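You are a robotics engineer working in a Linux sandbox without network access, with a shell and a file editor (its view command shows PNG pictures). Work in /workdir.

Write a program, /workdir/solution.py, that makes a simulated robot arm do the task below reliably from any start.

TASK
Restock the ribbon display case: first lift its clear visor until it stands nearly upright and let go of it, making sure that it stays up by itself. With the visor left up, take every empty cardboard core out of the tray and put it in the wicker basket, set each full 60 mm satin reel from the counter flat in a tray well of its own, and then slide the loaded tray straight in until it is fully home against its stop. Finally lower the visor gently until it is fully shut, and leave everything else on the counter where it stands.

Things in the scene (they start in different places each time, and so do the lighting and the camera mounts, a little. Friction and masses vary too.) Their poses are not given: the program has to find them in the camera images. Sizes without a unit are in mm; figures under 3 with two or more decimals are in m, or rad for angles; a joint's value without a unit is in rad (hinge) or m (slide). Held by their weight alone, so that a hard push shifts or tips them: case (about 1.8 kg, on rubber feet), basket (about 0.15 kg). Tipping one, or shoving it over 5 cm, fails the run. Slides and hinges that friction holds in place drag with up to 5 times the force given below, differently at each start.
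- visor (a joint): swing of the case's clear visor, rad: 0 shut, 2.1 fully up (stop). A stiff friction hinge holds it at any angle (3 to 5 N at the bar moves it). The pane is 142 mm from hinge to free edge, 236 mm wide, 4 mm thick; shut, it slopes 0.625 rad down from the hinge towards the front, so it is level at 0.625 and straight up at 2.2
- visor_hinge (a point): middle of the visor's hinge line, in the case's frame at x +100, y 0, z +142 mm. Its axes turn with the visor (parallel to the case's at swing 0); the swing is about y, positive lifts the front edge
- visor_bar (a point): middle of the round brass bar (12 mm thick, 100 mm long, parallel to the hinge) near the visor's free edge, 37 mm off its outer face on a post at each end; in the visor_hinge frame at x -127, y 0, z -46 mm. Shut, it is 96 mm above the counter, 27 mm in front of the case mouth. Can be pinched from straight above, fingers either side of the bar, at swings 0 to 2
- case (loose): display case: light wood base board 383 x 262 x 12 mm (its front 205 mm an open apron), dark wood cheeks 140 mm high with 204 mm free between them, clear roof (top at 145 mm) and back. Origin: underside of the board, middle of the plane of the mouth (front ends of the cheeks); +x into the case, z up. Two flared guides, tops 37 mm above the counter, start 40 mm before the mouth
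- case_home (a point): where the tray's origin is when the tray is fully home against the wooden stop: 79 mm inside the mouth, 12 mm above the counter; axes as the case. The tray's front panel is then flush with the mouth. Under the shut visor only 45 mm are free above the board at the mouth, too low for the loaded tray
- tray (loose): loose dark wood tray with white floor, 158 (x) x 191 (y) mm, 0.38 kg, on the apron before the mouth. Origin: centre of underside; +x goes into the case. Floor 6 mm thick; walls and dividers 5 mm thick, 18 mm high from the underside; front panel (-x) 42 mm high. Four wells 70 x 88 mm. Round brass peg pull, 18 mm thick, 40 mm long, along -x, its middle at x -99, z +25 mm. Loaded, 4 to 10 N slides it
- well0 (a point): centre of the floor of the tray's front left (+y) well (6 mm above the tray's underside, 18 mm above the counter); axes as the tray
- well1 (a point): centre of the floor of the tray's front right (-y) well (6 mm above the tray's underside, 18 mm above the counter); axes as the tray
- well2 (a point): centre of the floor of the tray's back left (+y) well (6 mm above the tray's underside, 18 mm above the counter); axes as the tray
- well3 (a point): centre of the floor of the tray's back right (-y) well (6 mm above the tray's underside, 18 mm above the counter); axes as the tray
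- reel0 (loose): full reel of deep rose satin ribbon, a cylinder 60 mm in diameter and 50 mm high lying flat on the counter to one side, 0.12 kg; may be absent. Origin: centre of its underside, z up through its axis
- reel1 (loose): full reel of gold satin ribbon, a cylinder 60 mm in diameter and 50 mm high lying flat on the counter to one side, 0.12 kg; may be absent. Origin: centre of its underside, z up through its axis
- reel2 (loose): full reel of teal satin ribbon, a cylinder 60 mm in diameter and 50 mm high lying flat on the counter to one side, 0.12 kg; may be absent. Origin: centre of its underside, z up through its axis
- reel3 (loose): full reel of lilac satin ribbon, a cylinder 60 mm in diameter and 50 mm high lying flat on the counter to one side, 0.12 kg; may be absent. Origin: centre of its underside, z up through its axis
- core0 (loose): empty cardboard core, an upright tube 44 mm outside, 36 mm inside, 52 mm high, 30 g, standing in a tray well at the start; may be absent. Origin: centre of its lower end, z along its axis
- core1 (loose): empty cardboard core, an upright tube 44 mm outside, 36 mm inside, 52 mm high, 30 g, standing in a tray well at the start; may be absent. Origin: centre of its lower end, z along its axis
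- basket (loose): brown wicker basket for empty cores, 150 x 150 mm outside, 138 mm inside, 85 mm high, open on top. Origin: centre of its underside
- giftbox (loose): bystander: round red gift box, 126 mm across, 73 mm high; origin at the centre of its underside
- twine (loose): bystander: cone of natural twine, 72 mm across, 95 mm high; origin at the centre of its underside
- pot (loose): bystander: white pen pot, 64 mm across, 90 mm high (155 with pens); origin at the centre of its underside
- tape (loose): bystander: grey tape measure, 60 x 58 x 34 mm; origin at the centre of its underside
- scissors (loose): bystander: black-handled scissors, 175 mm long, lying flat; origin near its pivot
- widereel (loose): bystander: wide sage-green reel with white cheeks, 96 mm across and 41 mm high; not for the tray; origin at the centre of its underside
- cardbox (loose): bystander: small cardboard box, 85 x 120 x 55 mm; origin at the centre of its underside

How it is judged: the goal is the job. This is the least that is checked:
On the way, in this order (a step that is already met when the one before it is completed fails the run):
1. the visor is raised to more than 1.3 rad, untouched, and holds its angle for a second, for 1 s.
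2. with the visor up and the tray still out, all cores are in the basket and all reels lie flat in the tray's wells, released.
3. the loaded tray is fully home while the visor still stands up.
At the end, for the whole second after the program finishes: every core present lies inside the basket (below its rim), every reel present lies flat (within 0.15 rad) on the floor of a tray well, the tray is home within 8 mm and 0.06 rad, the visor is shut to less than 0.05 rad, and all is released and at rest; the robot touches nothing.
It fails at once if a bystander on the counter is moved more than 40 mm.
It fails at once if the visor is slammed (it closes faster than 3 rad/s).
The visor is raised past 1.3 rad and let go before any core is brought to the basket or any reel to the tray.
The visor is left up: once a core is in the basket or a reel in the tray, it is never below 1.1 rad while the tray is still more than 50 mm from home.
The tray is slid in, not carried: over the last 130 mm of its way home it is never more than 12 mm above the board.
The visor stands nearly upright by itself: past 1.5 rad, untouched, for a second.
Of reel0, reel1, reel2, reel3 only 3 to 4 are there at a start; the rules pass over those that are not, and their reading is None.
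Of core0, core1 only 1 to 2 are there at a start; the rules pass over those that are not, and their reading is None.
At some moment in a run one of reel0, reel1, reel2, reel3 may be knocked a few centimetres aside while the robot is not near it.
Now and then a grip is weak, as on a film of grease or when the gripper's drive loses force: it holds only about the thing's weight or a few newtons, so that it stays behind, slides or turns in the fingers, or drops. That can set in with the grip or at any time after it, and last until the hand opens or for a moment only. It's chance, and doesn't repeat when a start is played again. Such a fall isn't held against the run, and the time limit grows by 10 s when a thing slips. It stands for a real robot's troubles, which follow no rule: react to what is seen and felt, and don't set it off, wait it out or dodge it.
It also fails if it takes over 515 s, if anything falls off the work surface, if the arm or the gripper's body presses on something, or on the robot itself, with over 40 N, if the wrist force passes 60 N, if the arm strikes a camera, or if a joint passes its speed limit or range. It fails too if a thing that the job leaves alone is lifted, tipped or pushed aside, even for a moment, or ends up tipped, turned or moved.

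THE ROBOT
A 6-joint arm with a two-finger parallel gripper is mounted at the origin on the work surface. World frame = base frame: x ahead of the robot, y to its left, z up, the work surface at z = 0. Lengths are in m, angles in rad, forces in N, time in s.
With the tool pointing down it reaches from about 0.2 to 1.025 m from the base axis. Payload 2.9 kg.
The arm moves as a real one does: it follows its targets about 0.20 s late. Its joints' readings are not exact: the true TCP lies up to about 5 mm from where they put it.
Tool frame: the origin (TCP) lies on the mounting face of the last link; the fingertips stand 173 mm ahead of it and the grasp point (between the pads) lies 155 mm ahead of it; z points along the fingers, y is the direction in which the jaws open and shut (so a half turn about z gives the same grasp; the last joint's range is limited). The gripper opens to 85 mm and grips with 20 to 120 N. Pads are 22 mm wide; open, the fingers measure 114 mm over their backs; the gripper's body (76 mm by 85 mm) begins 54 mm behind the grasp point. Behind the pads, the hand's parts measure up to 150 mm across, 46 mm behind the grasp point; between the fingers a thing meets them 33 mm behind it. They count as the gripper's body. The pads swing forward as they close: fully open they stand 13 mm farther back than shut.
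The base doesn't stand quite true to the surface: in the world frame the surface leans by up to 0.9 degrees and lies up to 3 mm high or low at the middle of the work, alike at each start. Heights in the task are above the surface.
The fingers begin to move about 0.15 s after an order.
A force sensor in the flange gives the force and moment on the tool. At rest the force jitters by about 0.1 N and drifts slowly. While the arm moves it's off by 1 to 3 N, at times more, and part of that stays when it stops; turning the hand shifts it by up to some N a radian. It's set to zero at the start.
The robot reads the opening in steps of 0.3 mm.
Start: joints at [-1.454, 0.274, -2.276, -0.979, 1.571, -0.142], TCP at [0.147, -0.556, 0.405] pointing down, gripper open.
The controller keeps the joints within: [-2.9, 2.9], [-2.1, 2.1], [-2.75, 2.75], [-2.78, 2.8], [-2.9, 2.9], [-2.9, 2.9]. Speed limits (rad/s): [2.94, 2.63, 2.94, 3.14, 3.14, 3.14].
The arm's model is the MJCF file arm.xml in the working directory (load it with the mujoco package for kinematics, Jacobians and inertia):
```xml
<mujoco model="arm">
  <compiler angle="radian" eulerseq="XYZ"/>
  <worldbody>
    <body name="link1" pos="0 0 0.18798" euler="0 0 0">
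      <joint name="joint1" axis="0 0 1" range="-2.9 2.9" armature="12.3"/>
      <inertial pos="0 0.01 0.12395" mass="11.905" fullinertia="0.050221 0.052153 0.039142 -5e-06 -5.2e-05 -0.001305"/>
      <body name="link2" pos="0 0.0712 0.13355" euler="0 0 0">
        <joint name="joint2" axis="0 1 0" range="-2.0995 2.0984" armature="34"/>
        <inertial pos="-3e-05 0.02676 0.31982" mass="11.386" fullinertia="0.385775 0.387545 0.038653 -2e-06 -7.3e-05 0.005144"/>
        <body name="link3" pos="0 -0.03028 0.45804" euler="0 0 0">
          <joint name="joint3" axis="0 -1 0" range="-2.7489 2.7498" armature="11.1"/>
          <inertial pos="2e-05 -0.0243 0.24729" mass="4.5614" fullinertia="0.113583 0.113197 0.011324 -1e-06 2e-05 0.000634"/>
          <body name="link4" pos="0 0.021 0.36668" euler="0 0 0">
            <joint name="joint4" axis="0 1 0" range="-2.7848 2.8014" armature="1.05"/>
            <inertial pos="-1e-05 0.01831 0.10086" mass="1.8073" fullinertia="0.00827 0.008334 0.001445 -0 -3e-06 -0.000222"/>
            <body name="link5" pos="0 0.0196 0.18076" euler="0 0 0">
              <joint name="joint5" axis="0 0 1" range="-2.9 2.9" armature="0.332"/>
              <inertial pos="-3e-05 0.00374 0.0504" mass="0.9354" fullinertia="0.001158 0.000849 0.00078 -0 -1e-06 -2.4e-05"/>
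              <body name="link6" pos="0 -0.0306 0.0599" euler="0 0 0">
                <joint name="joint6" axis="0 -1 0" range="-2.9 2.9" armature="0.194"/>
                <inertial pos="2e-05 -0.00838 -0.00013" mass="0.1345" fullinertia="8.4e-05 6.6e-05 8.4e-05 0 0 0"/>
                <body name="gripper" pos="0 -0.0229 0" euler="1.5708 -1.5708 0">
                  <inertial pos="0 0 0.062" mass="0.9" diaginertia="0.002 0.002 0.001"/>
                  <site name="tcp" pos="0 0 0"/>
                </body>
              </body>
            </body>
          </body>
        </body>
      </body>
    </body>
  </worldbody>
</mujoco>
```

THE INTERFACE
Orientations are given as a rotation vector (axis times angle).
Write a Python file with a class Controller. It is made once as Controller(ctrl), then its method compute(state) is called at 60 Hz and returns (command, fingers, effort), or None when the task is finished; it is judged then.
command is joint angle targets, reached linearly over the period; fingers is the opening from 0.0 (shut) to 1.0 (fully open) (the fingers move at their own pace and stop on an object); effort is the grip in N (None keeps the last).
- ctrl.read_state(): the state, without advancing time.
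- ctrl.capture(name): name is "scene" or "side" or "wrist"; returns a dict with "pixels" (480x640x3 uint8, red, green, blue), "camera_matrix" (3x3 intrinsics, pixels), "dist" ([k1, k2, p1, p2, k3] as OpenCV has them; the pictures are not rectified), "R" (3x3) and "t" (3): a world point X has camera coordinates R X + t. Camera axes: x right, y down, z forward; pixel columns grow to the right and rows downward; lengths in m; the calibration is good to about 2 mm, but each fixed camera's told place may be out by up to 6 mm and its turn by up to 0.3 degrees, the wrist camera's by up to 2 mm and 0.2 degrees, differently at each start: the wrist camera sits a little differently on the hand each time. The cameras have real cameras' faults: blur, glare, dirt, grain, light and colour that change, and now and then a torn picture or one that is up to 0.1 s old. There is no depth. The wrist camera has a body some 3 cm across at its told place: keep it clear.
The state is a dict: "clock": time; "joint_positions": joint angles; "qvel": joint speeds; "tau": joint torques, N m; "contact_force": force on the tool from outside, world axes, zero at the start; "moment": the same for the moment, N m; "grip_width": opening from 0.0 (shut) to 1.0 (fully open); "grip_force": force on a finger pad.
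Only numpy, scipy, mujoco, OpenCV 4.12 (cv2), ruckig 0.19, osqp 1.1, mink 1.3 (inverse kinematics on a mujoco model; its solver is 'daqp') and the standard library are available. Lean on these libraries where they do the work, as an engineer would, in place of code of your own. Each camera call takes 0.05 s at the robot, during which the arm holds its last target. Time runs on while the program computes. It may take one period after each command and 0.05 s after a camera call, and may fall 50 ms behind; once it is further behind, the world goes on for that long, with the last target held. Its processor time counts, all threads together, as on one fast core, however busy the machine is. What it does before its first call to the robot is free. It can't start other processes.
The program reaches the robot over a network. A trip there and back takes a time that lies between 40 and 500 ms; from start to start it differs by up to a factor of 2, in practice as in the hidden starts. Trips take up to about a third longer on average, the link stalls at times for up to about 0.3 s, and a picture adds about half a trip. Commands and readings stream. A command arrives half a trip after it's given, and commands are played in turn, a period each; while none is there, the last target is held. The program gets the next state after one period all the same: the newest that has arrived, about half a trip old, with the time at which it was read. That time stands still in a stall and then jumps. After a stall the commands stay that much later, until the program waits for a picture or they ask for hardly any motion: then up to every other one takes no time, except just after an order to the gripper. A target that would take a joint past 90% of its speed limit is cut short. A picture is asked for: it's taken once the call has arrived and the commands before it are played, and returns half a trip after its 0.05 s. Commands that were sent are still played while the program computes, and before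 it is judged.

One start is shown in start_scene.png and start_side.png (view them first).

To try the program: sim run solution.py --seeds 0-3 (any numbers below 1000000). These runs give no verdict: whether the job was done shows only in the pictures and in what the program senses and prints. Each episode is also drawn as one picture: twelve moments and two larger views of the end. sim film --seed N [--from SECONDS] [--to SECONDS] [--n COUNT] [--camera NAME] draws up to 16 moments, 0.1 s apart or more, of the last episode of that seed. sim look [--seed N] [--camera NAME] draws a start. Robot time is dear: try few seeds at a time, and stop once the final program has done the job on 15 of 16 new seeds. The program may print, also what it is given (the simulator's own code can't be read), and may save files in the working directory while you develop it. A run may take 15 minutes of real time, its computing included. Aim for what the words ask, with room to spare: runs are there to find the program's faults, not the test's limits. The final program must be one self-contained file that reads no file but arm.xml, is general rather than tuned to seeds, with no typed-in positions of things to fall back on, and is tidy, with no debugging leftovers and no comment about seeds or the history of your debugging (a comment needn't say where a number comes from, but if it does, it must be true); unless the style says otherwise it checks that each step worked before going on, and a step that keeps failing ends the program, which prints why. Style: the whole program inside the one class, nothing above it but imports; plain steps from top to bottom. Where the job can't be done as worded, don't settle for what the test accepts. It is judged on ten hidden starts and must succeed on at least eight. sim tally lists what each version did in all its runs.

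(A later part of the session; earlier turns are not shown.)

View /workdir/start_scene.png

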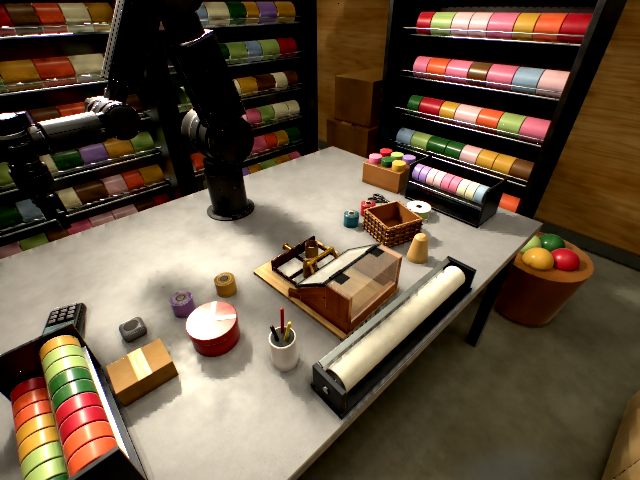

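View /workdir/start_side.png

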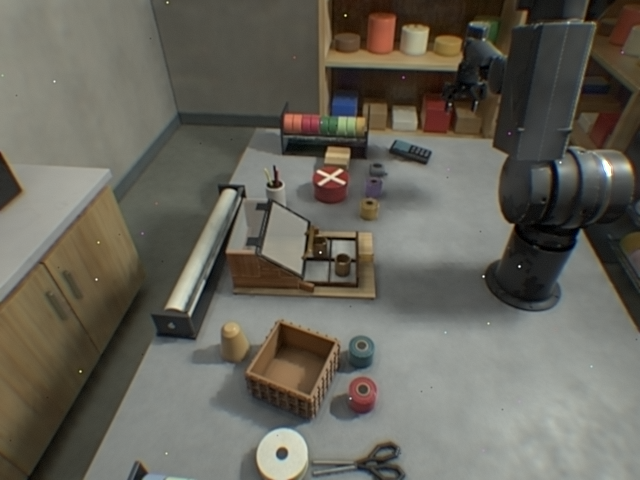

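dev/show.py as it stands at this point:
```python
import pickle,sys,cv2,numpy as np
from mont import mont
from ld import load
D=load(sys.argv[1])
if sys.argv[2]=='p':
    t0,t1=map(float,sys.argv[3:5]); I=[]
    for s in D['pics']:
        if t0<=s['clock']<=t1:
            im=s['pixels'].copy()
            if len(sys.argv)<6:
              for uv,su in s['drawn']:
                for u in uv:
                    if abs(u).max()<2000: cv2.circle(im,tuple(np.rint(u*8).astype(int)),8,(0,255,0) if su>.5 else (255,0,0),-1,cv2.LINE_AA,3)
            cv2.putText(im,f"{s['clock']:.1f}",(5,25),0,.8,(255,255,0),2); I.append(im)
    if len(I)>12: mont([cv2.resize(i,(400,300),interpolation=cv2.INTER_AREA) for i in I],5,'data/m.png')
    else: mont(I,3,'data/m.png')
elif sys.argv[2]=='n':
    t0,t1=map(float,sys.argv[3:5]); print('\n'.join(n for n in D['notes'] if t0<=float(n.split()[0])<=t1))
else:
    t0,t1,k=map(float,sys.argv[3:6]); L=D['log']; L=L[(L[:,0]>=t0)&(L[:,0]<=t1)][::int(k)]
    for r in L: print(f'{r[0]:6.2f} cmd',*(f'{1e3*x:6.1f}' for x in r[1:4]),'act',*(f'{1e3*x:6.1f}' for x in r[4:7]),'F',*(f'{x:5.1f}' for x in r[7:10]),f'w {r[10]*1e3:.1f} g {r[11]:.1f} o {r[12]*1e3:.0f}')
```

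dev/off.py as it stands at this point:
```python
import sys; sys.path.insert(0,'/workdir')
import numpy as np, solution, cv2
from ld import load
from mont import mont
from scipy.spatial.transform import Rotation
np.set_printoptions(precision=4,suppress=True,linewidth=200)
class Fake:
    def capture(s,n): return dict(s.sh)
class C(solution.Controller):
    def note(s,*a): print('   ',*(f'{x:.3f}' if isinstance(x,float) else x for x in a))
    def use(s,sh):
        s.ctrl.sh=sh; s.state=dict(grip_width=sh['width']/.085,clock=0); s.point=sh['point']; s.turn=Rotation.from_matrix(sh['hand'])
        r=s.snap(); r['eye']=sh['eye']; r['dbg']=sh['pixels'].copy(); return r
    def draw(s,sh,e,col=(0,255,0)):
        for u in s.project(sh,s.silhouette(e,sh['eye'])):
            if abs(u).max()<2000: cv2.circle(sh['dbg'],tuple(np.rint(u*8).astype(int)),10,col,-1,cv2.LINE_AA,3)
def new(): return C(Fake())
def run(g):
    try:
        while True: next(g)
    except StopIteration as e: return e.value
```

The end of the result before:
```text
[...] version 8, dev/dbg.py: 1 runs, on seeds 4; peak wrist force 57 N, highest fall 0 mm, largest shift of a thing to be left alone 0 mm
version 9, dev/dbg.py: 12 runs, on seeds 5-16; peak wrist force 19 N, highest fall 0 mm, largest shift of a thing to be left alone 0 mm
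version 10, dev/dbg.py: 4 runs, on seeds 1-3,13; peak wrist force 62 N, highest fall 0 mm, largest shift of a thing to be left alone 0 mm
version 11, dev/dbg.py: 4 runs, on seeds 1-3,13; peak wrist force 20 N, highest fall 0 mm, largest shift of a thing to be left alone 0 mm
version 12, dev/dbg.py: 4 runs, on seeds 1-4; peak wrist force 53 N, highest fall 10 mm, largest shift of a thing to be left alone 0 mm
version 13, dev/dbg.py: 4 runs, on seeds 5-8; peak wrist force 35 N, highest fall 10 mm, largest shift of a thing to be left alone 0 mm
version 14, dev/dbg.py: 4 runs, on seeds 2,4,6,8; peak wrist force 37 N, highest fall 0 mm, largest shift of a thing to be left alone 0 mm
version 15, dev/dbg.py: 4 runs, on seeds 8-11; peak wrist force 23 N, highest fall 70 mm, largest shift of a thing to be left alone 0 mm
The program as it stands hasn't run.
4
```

```bash
cd /workdir && sed -n 800,840p solution.py; cat dev/ld.py dev/mont.py; cp solution.py dev/v2.py; cd dev && python show.py 32394 n 0 90 | cut -c1-200; cd ..; python dev/show.py 32394 p 35 80
```

```text
        return np.mean(alike * self.sample(shot["clear"], pixels)[0])

    def spot(self, kind, shots, floor, near=None, reach=0.32):
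        """Poses of the reels or cores that stand at about the height `floor`."""
        things = []
        for shot in shots:
            centre = np.r_[(shot["eye"] if near is None else near)[:2], floor + kind["height"] / 2]
            reels = self.spot(self.reel, [shot], floor, near, reach) if kind is self.core else []
            for score, guess in self.search(shot, kind["edges"], centre, reach, count=7):
                if score < 0.22:
                    break
                pose, _ = self.fit_pose([shot], kind["edges"], guess, [0.01, 0.01, 0, 0, 0, 0])
                rings = [self.support([shot], ring, 2.5) for ring in np.split(self.placed(kind["edges"], pose), 2)]
                belief = np.mean(rings) * self.evenness(shot, self.at(pose, kind["face"]))
                self.note("  spot", score, pose, belief, *rings)  #DEV
                apart = all(np.linalg.norm(pose[:2] - other[:2]) > 0.035 for other in things + reels)
                if belief > kind["belief"] and min(rings) > 0.3 and apart:
                    things.append(pose)
        return things
import pickle,numpy as np
def load(n):
    D=dict(log=[],pics=[],notes=[]);f=open(f'data/run_{n}.pkl','rb');N=[]
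    while True:
        try: d=pickle.load(f)
        except Exception: break
        D['log']+=d['log'];D['pics']+=d['pics'];N+=d['notes']
    import cv2
    for p in D['pics']:
        if p['pixels'].ndim<3: p['pixels']=cv2.imdecode(p['pixels'],1)
    for n in N:
        if isinstance(n,str): D['notes'].append(n)
        elif n[0]<=len(D['pics']): D['pics'][n[0]-1]['drawn'].append(n[1:])
    D['log']=np.array(D['log']);return D
import pickle,glob,cv2,numpy as np,sys
def mont(I,c,out):
    I=list(I)
    while len(I)%c: I.append(np.zeros_like(I[0]))
    cv2.imwrite(out,np.vstack([np.hstack(I[i:i+c]) for i in range(0,len(I),c)])[:,:,::-1])
if __name__=='__main__':
  for k,f in enumerate(sorted(glob.glob('data/shots_*'))):
    S=pickle.load(open(f,'rb')); mont([s['pixels'] for s in S[2:]],3,f'data/m{k}.png')
Traceback (most recent call last):
  File "/workdir/dev/show.py", line 4, in <module>
    D=load(sys.argv[1])
  File "/workdir/dev/ld.py", line 3, in load
    D=dict(log=[],pics=[],notes=[]);f=open(f'data/run_{n}.pkl','rb');N=[]
                                      ~~~~^^^^^^^^^^^^^^^^^^^^^^^^^^
FileNotFoundError: [Errno 2] No such file or directory: 'data/run_32394.pkl'
```

View /workdir/data/m.png

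```bash
cd /workdir && python dev/show.py 32394 n 0 90 | grep -v spot | cut -c1-200
```

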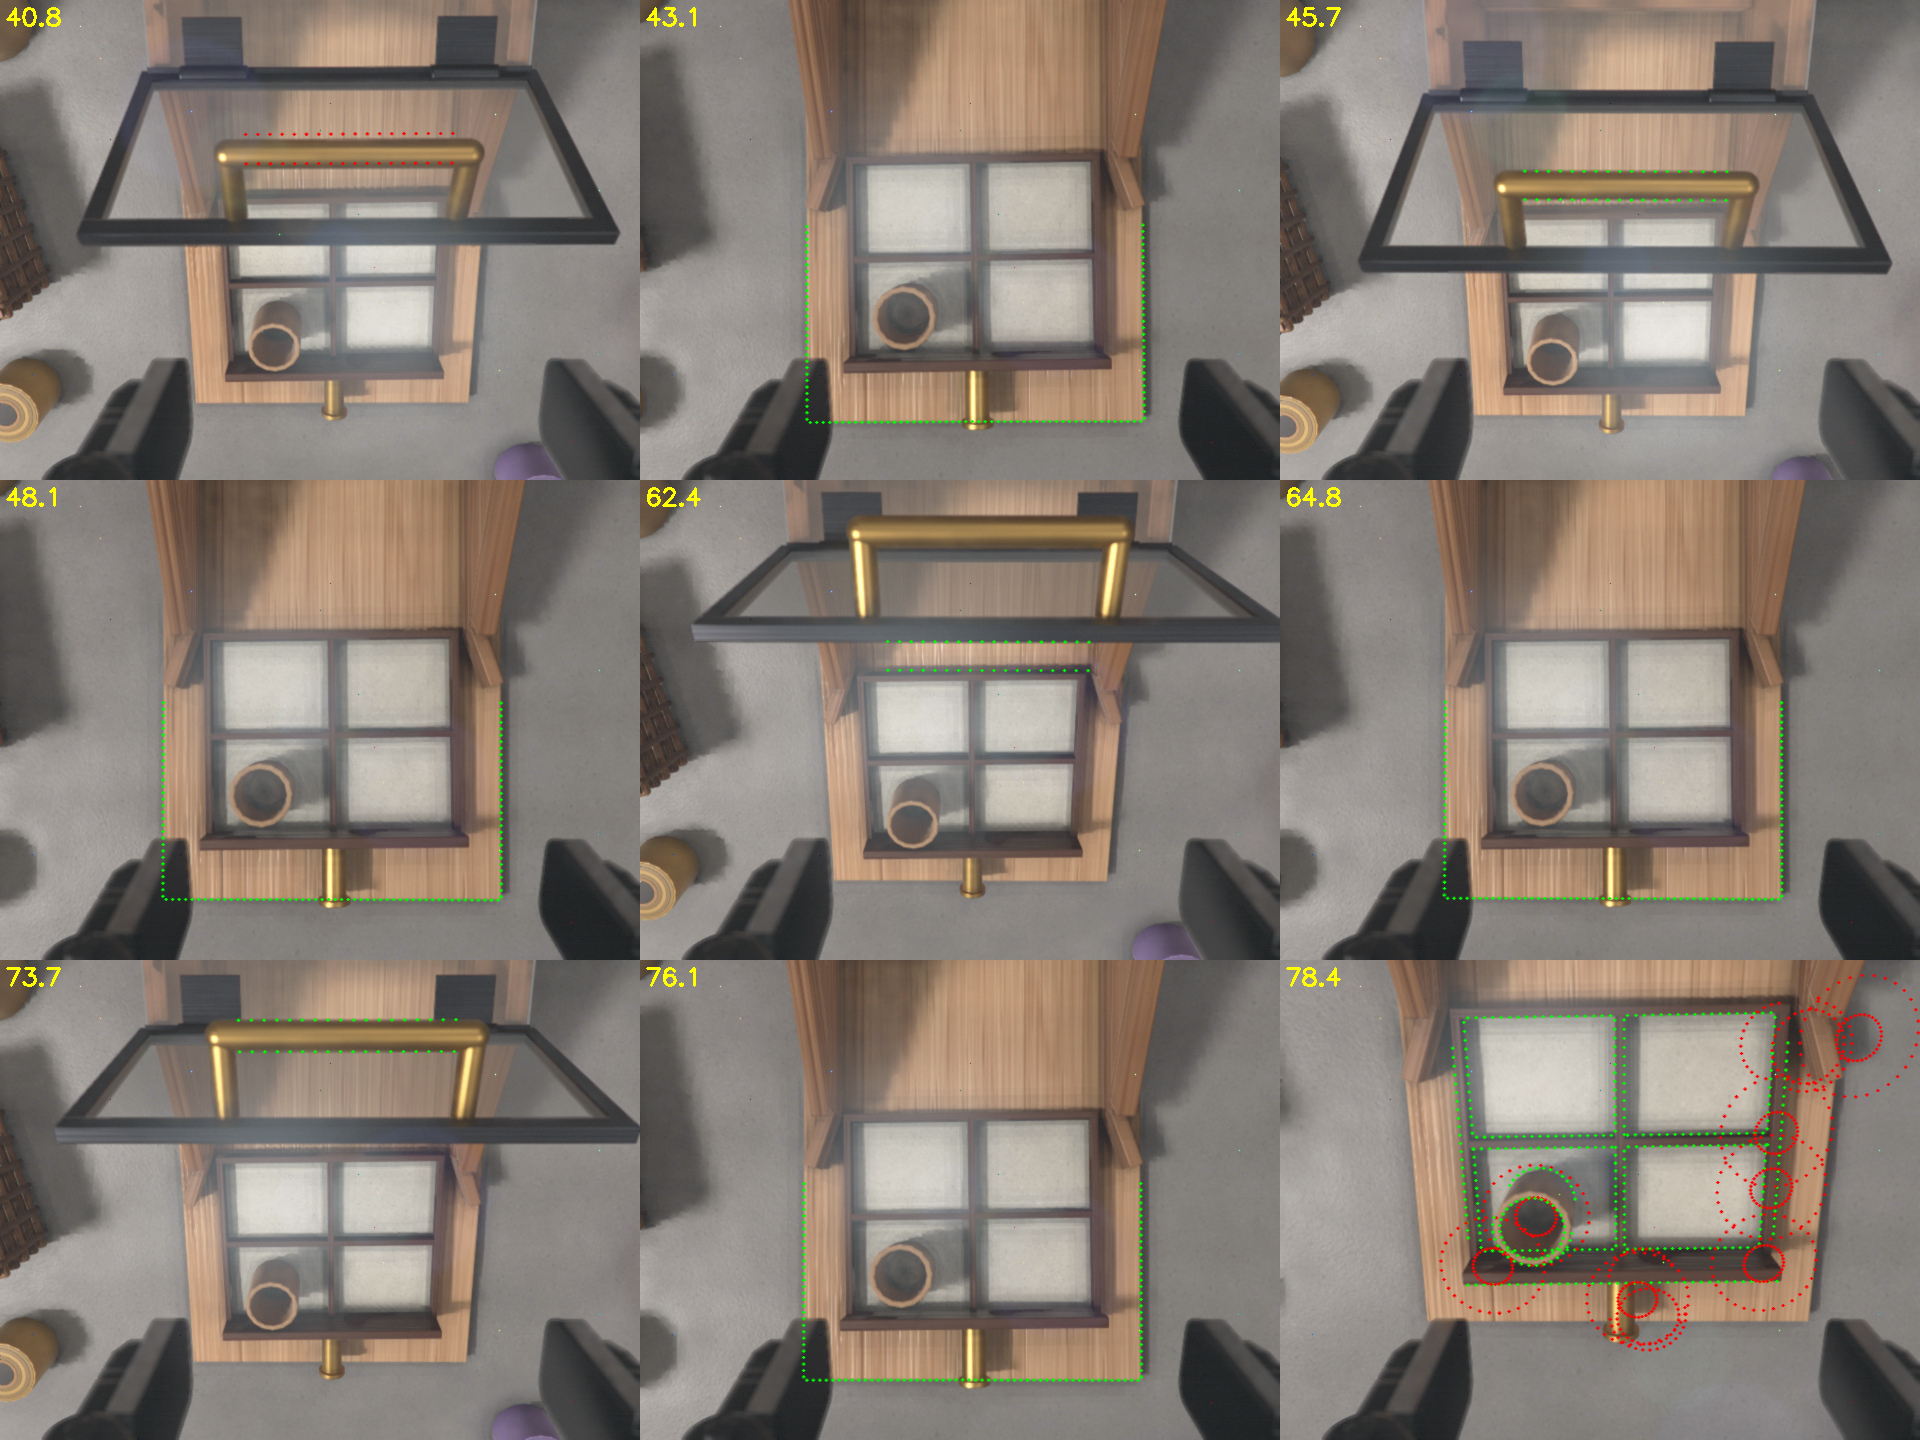

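```text
   7.9 basket [0.5698 0.3511 0.     0.3331 0.     0.    ] 0.824
  18.1 case [ 0.6372  0.0106 -0.0038  0.1162  0.0129 -0.0026] 0.934 [0.0009 0.0008 0.    ]
  18.1 reel count 3
  36.4 stroke 0.010 [  2.3248   0.5195 -18.9396]
  43.1 case moved [-0.001  -0.0017  0.      0.0052  0.      0.    ] 0.948
  43.1 visor 1.722 0.353
  48.1 case moved [-0.0001  0.0001  0.     -0.0011  0.      0.    ] 0.948
  48.1 visor 1.705 0.546
  58.0 stroke 0.018 [-7.7689 -1.1054  9.7737]
  64.8 case moved [ 0.0014 -0.0008  0.     -0.0015  0.      0.    ] 0.948
  64.8 visor 1.612 0.707
  76.1 case moved [-0.0001  0.0003  0.      0.0015  0.      0.    ] 0.948
  76.1 visor 1.929 0.704
  78.4 tray [ 0.5593 -0.0001  0.0093  0.1325  0.0129 -0.0026] 0.648
  83.1 thing [0.5146 0.0444 0.0392 0.     0.     0.    ] 0.826 0.100
  87.5 grip 0.044
```

```bash
cd /workdir && cat > dev/t10.py <<'E'
from off import *
import re,sys
# collect visor shots
out=[]
for n in [32391,32394,32395,32397,5611,5614,5616,5617,15346,15347,15348,15349,28382,28384,28385,28386]:
    D=load(n); case=None
    for x in D['notes']:
        w=x.split()
        f=lambda: np.array(re.search(r'\[(.*?)\]',x).group(1).split(),float)
        if w[1]=='case' and w[2]!='moved': case=f()
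        elif w[1]=='case' and float(w[-1])>.6: case=case+f()
        elif w[1]=='visor':
            t=float(w[0]); P=[p for p in D['pics'] if p['clock']<=t+.06][-2:]
            out.append((n,t,case.copy(),float(w[2]),float(w[3]),P))
import pickle; pickle.dump(out,open('data/visor.pkl','wb'))
for o in out: print(o[:2],o[3:5])
E
PYTHONDONTWRITEBYTECODE=1 python dev/t10.py
```

```text
(32391, 39.9) (1.698, 1.0)
(32391, 55.2) (1.966, 1.0)
(32394, 43.1) (1.722, 0.353)
(32394, 48.1) (1.705, 0.546)
(32394, 64.8) (1.612, 0.707)
(32394, 76.1) (1.929, 0.704)
(32395, 43.4) (1.725, 1.0)
(32395, 59.9) (2.001, 1.0)
(32397, 42.4) (1.785, 1.0)
(32397, 57.3) (1.995, 1.0)
(5611, 45.3) (1.073, 0.784)
(5611, 69.5) (2.001, 0.828)
(5611, 231.6) (2.003, 0.831)
(5611, 254.6) (1.095, 0.794)
(5611, 272.2) (0.89, 0.973)
(5611, 302.9) (0.003, 0.848)
(5614, 45.2) (1.084, 0.729)
(5614, 69.0) (2.021, 0.833)
(5614, 229.1) (2.023, 0.833)
(5614, 252.8) (1.087, 0.736)
(5614, 270.5) (0.878, 0.914)
(5614, 301.5) (0.001, 0.954)
(5616, 45.3) (1.095, 0.733)
(5616, 68.7) (1.85, 0.803)
(5616, 204.6) (1.852, 0.833)
(5616, 226.8) (1.083, 0.725)
(5616, 244.7) (0.901, 0.857)
(5616, 262.0) (0.775, 0.78)
(5616, 279.4) (0.648, 0.759)
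(5616, 297.1) (0.503, 0.774)
(5616, 326.5) (1.37, 0.561)
(5617, 42.3) (1.083, 0.795)
(5617, 62.6) (2.011, 0.833)
(5617, 209.9) (2.013, 0.833)
(5617, 230.3) (1.081, 0.813)
(5617, 260.2) (0.006, 0.854)
(15346, 37.1) (1.092, 0.804)
(15346, 56.6) (1.946, 1.0)
(15347, 37.2) (1.082, 0.673)
(15347, 56.5) (2.019, 1.0)
(15347, 247.1) (1.088, 0.687)
(15347, 269.9) (0.004, 0.918)
(15348, 38.3) (1.103, 0.808)
(15348, 58.3) (1.826, 1.0)
(15349, 35.3) (1.101, 0.775)
(15349, 53.9) (1.839, 0.972)
(28382, 34.7) (1.695, 0.518)
(28382, 50.5) (1.99, 1.0)
(28384, 35.3) (1.695, 1.0)
(28384, 51.2) (1.993, 1.0)
(28385, 33.6) (1.721, 1.0)
(28385, 48.0) (1.993, 1.0)
(28386, 32.7) (1.7, 1.0)
(28386, 47.1) (1.802, 0.98)
```

```bash
cd /workdir && cat > dev/t11.py <<'E'
from off import *
import pickle
V=pickle.load(open('data/visor.pkl','rb')); s=new()
def frame(L,off,hw,r,r2):
    d=np.array([-np.cos(.625),0,-np.sin(.625)]); nrm=np.array([-np.sin(.625),0,np.cos(.625)])
    tip=L*d+off*nrm; side=np.array([0,hw,0]); root=.2*L*d+off*nrm
    return np.vstack([s.rod(root+side,.9*tip+side,r,-s.BRIGHT),s.rod(root-side,.9*tip-side,r,-s.BRIGHT),s.rod(tip+.9*side,tip-.9*side,r2,-s.BRIGHT)])
I=[]
for n,t,case,sw,su,P in V:
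    if su<.75 or n in (5616,): continue
    sh=[s.use(p) for p in P]
    if sw>1.3: sh=sh[:1]
    base=frame(.139,0,.115,.0045,.0045)
    def o(v):
        e=base.copy(); d=np.array([-np.cos(.625),0,-np.sin(.625)]); nrm=np.array([-np.sin(.625),0,np.cos(.625)])
        side=np.abs(e[:,4])<.5
        e[:,:3]+=v[1]*nrm; e[~side,:3]+=v[0]*d; e[side,1]+=np.sign(e[side,1])*v[2]; e[side,9]+=v[3]; e[~side,9]+=v[4]
        return s.placed(s.placed(e,s.hinge_pose(sw)),case)
    v,sup=s.fit(sh,o,[0]*5,[.002]*5); print(n,t,sw,(v*1e3).round(1),round(sup,2))
    s.draw(sh[0],o(v)); I.append(sh[0]['dbg'])
mont(I[::4][:9],3,'data/m.png')
E
python dev/t11.py
```

View /workdir/data/m.png

```text
32391 39.9 1.698 [-1.8 -1.2  0.5  0.4  1.4] 0.97
32391 55.2 1.966 [-0.5  0.2 -0.2  0.5  0.6] 0.84
32395 43.4 1.725 [10.1 10.1 -6.3  0.2  1.1] 0.97
32395 59.9 2.001 [ 2.5  1.3 -1.5  0.4  0.5] 0.81
32397 42.4 1.785 [-20.9 -16.9  11.3   1.    1.9] 0.93
32397 57.3 1.995 [-21.2  -7.1   9.9   0.9   1. ] 0.83
5611 45.3 1.073 [-2.4 -1.7  1.2 -0.4  1.2] 0.95
5611 69.5 2.001 [ 2.1  1.6 -1.6  0.3  0.5] 0.81
5611 231.6 2.003 [ 0.3  0.6 -0.5  0.4  0.6] 0.76
5611 254.6 1.095 [-2.6 -1.5  1.4 -0.6  1.3] 0.98
5611 272.2 0.89 [-1.9 -0.1  0.6 -0.2  1.4] 0.9
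5611 302.9 0.003 [ 1.3 -2.7  1.1  0.   0.9] 0.9
5614 69.0 2.021 [ 8.2  2.6  0.3 -2.   0.3] 0.94
5614 229.1 2.023 [ 7.9  2.4  0.7 -2.   0.3] 0.92
5614 270.5 0.878 [-1.3  0.4  0.6 -0.   1.2] 0.86
5614 301.5 0.001 [-2.4  3.8 -0.4 -0.9 -1.4] 0.96
5617 42.3 1.083 [-1.7  0.2  0.7 -0.6  0.9] 0.99
5617 62.6 2.011 [ 9.   3.3 -0.8 -1.9  0.2] 0.92
5617 209.9 2.013 [ 7.9  2.7 -0.1 -1.9  0.1] 0.86
5617 230.3 1.081 [-2.5 -1.1  1.2 -0.6  1.2] 0.95
5617 260.2 0.006 [ 1.7 -2.8  1.8 -0.3  0.9] 0.86
15346 37.1 1.092 [-0.8  0.6  0.7 -0.7  1. ] 0.98
15346 56.6 1.946 [ 7.7  3.1 -4.4  0.2  0.4] 0.94
15347 56.5 2.019 [21.7  6.5 -6.  -2.1 -0.1] 0.96
15347 269.9 0.004 [-2.4  4.2 -0.5 -0.7 -1.4] 0.96
15348 38.3 1.103 [-2.6 -1.8  1.9 -0.7  1.3] 0.97
15348 58.3 1.826 [ 9.1  4.9 -2.1 -1.4  0.7] 0.94
15349 35.3 1.101 [-1.2 -0.4  0.9 -0.5  1.3] 0.93
15349 53.9 1.839 [ 0.2  0.3 -0.6  0.5  0.9] 0.79
28382 50.5 1.99 [ 0.8  0.7  2.7 -1.7  0.6] 0.9
28384 35.3 1.695 [ 0.7  1.7 -0.6  0.4  1.5] 0.97
28384 51.2 1.993 [ 8.1  3.2 -0.2 -1.8  0.4] 0.94
28385 33.6 1.721 [10.4 10.3 -4.8 -1.2  1.1] 0.94
28385 48.0 1.993 [15.5  6.  -4.5 -1.8  0.2] 0.92
28386 32.7 1.7 [-0.9  0.6 -0.2  0.4  1.4] 0.97
28386 47.1 1.802 [ 0.5  0.5 -0.6  0.5  1.3] 0.84
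```

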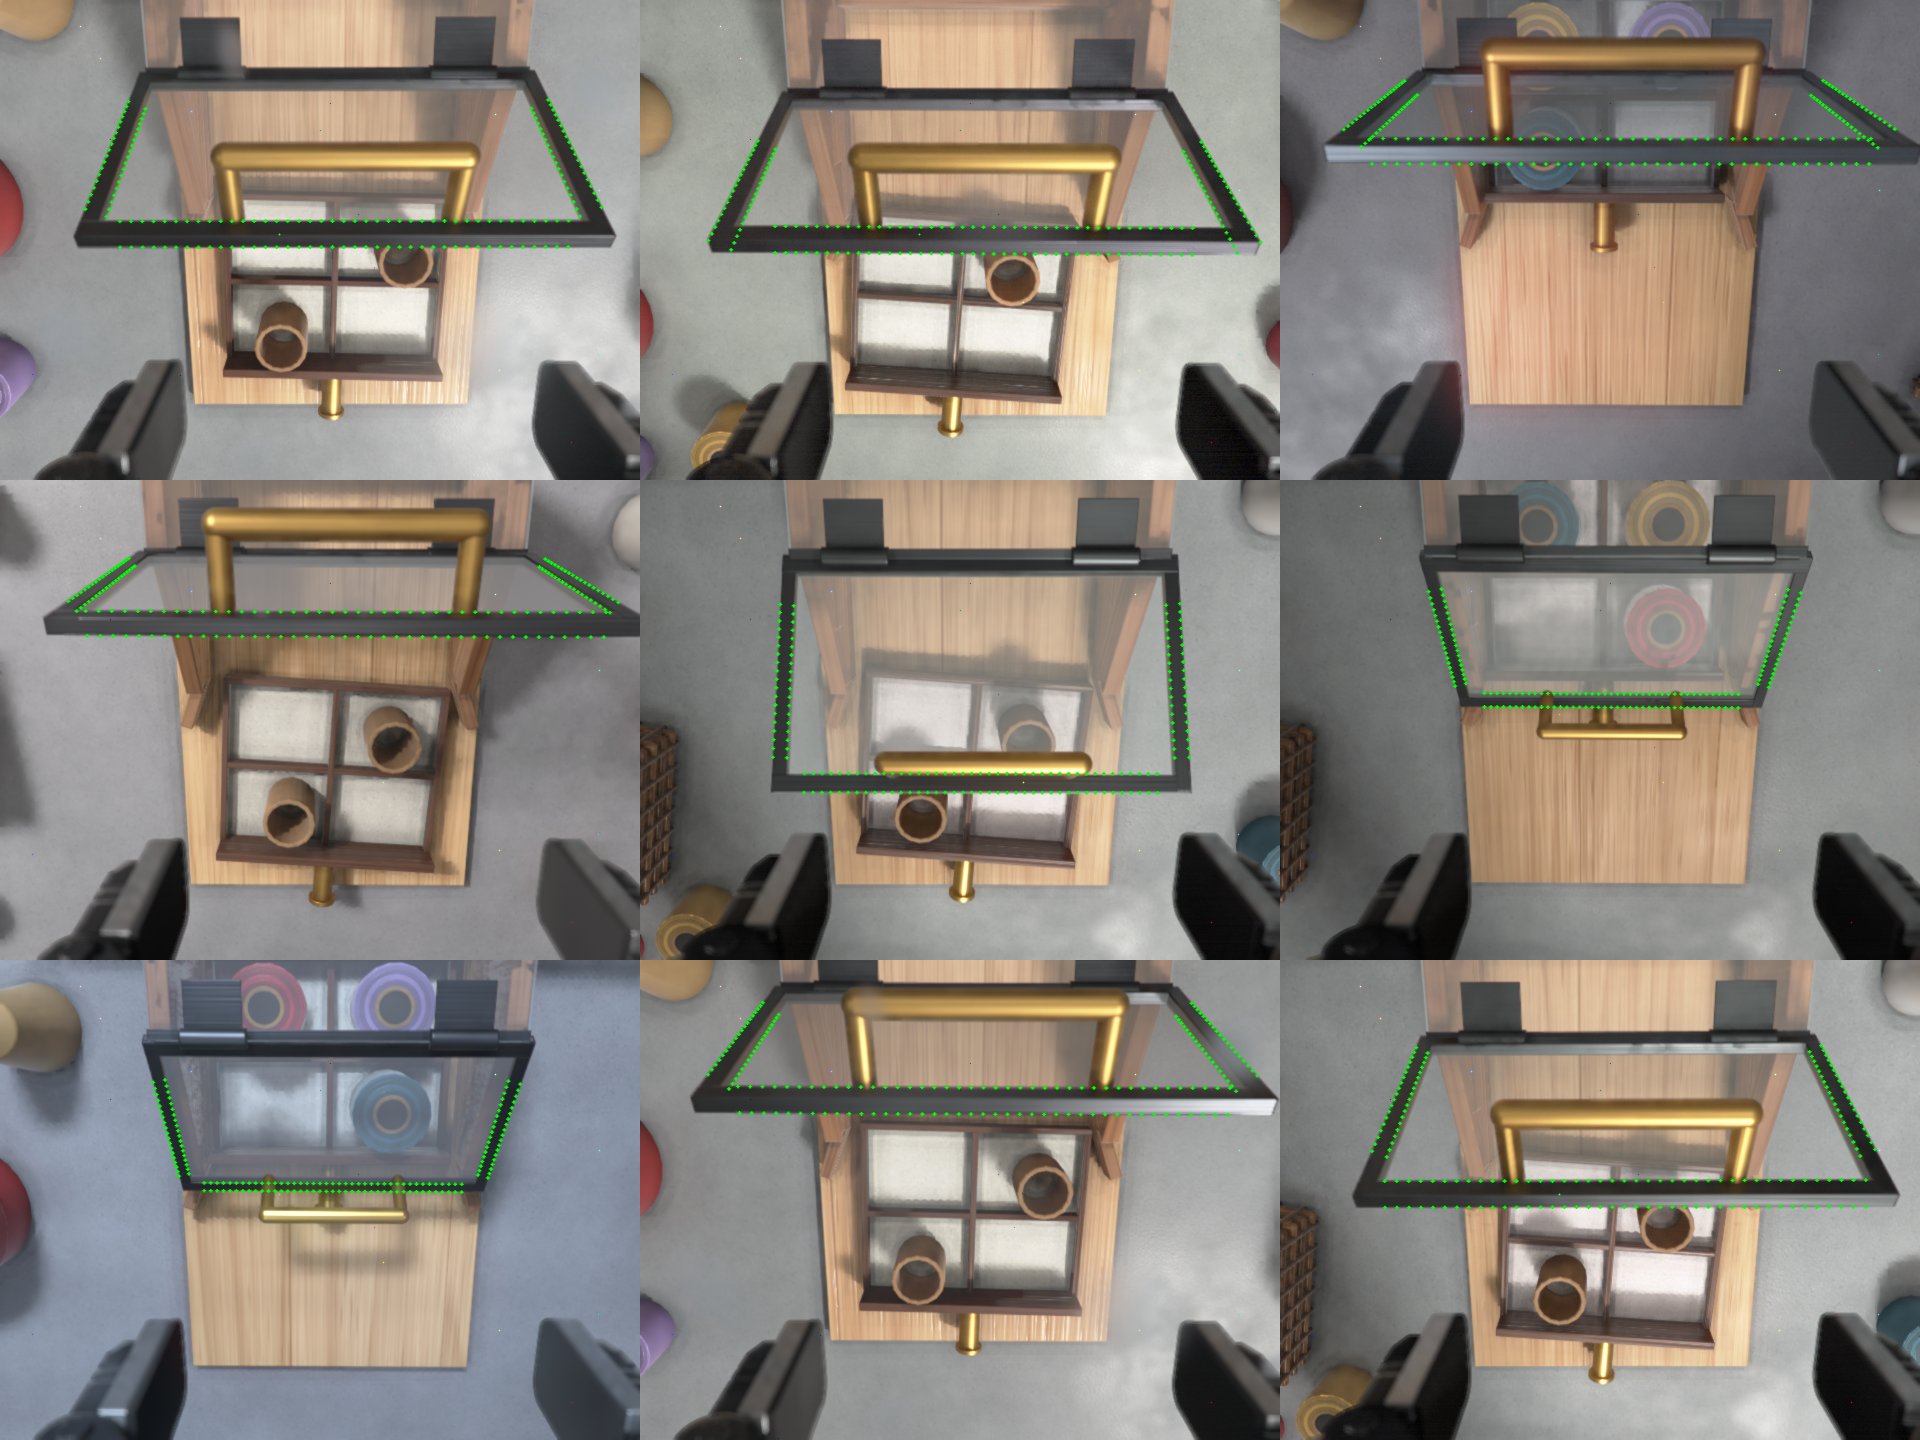

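```bash
cd /workdir && cat > dev/t11.py <<'E'
from off import *
import pickle,time
V=pickle.load(open('data/visor.pkl','rb')); s=new()
tip,side=np.array([-0.112,0,-0.081]),np.array([0,.1155,0])
E=np.vstack([s.bar_edges,s.bar_edges,s.rod(tip+.9*side,tip-.9*side,.0055,-s.BRIGHT)]+[s.rod(.3*tip+k*side,.9*tip+k*side,.0047,-s.BRIGHT) for k in (1,-1)])
for n,t,case,sw,su,P in V:
    sh=[s.use(p) for p in P]
    t0=time.time()
    o=lambda v: s.placed(s.placed(E,s.hinge_pose(v[0])),s.moved(case,[0,v[1],0]))
    g=np.arange(0,2.11,.015); sc=np.array([s.support(sh,o([a,0]),6) for a in g]); k=sc.argmax()
    v,sup=s.fit(sh,o,[g[k],0],[.1,.002]); print(n,t,sw,su,v,round(sup,2),'best %.2f second %.2f'%(sc[k],sc[abs(g-g[k])>.12].max()),round(time.time()-t0,2),'' if abs(v[0]-sw)<.02 else '<<<')
E
python dev/t11.py
```

```text
32391 39.9 1.698 1.0 [1.6979 0.0005] 0.95 best 0.98 second 0.34 0.43 
32391 55.2 1.966 1.0 [ 1.966 -0.   ] 0.89 best 0.89 second 0.34 0.53 
32394 43.1 1.722 0.353 [ 1.7062 -0.0002] 0.8 best 0.86 second 0.33 0.53 
32394 48.1 1.705 0.546 [ 1.7068 -0.0005] 0.85 best 0.91 second 0.28 0.52 
32394 64.8 1.612 0.707 [ 1.9843 -0.0001] 0.89 best 0.90 second 0.33 0.52 <<<
32394 76.1 1.929 0.704 [ 1.9293 -0.0002] 0.85 best 0.86 second 0.18 0.55 
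32395 43.4 1.725 1.0 [ 1.7244 -0.0006] 0.98 best 0.98 second 0.39 0.56 
32395 59.9 2.001 1.0 [ 2.0017 -0.0002] 0.88 best 0.88 second 0.35 0.54 
32397 42.4 1.785 1.0 [1.7845 0.001 ] 0.97 best 0.98 second 0.36 0.55 
32397 57.3 1.995 1.0 [1.9949 0.0008] 0.9 best 0.91 second 0.31 0.55 
5611 45.3 1.073 0.784 [ 1.0741 -0.0001] 0.93 best 0.97 second 0.45 0.55 
5611 69.5 2.001 0.828 [ 2.0033 -0.0004] 0.87 best 0.88 second 0.35 0.5 
5611 231.6 2.003 0.831 [ 2.0038 -0.0001] 0.84 best 0.85 second 0.21 0.38 
5611 254.6 1.095 0.794 [1.0981 0.    ] 0.98 best 0.99 second 0.39 0.5 
5611 272.2 0.89 0.973 [0.9001 0.0001] 0.92 best 0.93 second 0.61 0.37 
5611 302.9 0.003 0.848 [-0.0021 -0.0002] 0.9 best 0.92 second 0.38 0.53 
5614 45.2 1.084 0.729 [ 1.085 -0.   ] 0.92 best 0.97 second 0.41 0.36 
5614 69.0 2.021 0.833 [ 2.0222 -0.0001] 0.89 best 0.90 second 0.23 0.34 
5614 229.1 2.023 0.833 [2.0235 0.    ] 0.87 best 0.88 second 0.22 0.52 
5614 252.8 1.087 0.736 [1.0885 0.0003] 0.93 best 0.98 second 0.43 0.52 
5614 270.5 0.878 0.914 [0.8819 0.0003] 0.91 best 0.93 second 0.61 0.46 
5614 301.5 0.001 0.954 [-0.0001  0.0002] 0.96 best 0.96 second 0.53 0.53 
5616 45.3 1.095 0.733 [1.0949 0.0003] 0.91 best 0.91 second 0.39 0.54 
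5616 68.7 1.85 0.803 [1.8503 0.0003] 0.9 best 0.94 second 0.24 0.54 
5616 204.6 1.852 0.833 [1.852  0.0002] 0.94 best 0.98 second 0.19 0.54 
5616 226.8 1.083 0.725 [1.0825 0.0003] 0.88 best 0.90 second 0.37 0.53 
5616 244.7 0.901 0.857 [0.9015 0.0001] 0.82 best 0.88 second 0.54 0.53 
5616 262.0 0.775 0.78 [0.7759 0.001 ] 0.75 best 0.87 second 0.44 0.53 
5616 279.4 0.648 0.759 [0.6458 0.0007] 0.8 best 0.90 second 0.77 0.56 
5616 297.1 0.503 0.774 [0.5004 0.0003] 0.8 best 0.91 second 0.52 0.41 
5616 326.5 1.37 0.561 [0.0027 0.0001] 0.75 best 0.89 second 0.41 0.52 <<<
5617 42.3 1.083 0.795 [1.0856 0.0003] 0.9 best 0.99 second 0.42 0.55 
5617 62.6 2.011 0.833 [ 2.0111 -0.    ] 0.89 best 0.92 second 0.34 0.53 
5617 209.9 2.013 0.833 [2.0123 0.0001] 0.85 best 0.87 second 0.20 0.54 
5617 230.3 1.081 0.813 [1.0822 0.0005] 0.92 best 0.99 second 0.43 0.55 
5617 260.2 0.006 0.854 [0.0021 0.0004] 0.9 best 0.92 second 0.46 0.53 
15346 37.1 1.092 0.804 [1.0922 0.0001] 0.94 best 0.99 second 0.38 0.54 
15346 56.6 1.946 1.0 [ 1.9451 -0.0005] 0.96 best 0.97 second 0.27 0.55 
15347 37.2 1.082 0.673 [1.0818 0.0002] 0.91 best 0.95 second 0.46 0.56 
15347 56.5 2.019 1.0 [ 2.0191 -0.0006] 0.89 best 0.90 second 0.25 0.54 
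15347 247.1 1.088 0.687 [1.0874 0.    ] 0.9 best 0.96 second 0.43 0.54 
15347 269.9 0.004 0.918 [ 0.0025 -0.0002] 0.86 best 0.92 second 0.36 0.49 
15348 38.3 1.103 0.808 [1.1043 0.0002] 0.95 best 0.99 second 0.47 0.5 
15348 58.3 1.826 1.0 [ 1.8256 -0.0002] 0.92 best 0.95 second 0.33 0.38 
15349 35.3 1.101 0.775 [1.1006 0.0002] 0.9 best 0.98 second 0.40 0.43 
15349 53.9 1.839 0.972 [ 1.8383 -0.0003] 0.84 best 0.86 second 0.30 0.45 
28382 34.7 1.695 0.518 [1.6954 0.0001] 0.82 best 0.88 second 0.31 0.45 
28382 50.5 1.99 1.0 [1.99   0.0001] 0.88 best 0.88 second 0.29 0.44 
28384 35.3 1.695 1.0 [ 1.6953 -0.0002] 0.97 best 0.98 second 0.35 0.45 
28384 51.2 1.993 1.0 [1.9927 0.0002] 0.88 best 0.89 second 0.25 0.45 
28385 33.6 1.721 1.0 [ 1.7207 -0.0005] 0.95 best 0.96 second 0.38 0.43 
28385 48.0 1.993 1.0 [ 1.9927 -0.0003] 0.89 best 0.89 second 0.34 0.46 
28386 32.7 1.7 1.0 [1.7049 0.0002] 0.98 best 0.98 second 0.34 0.5 
28386 47.1 1.802 0.98 [ 1.8028 -0.0003] 0.87 best 0.91 second 0.27 0.51
```

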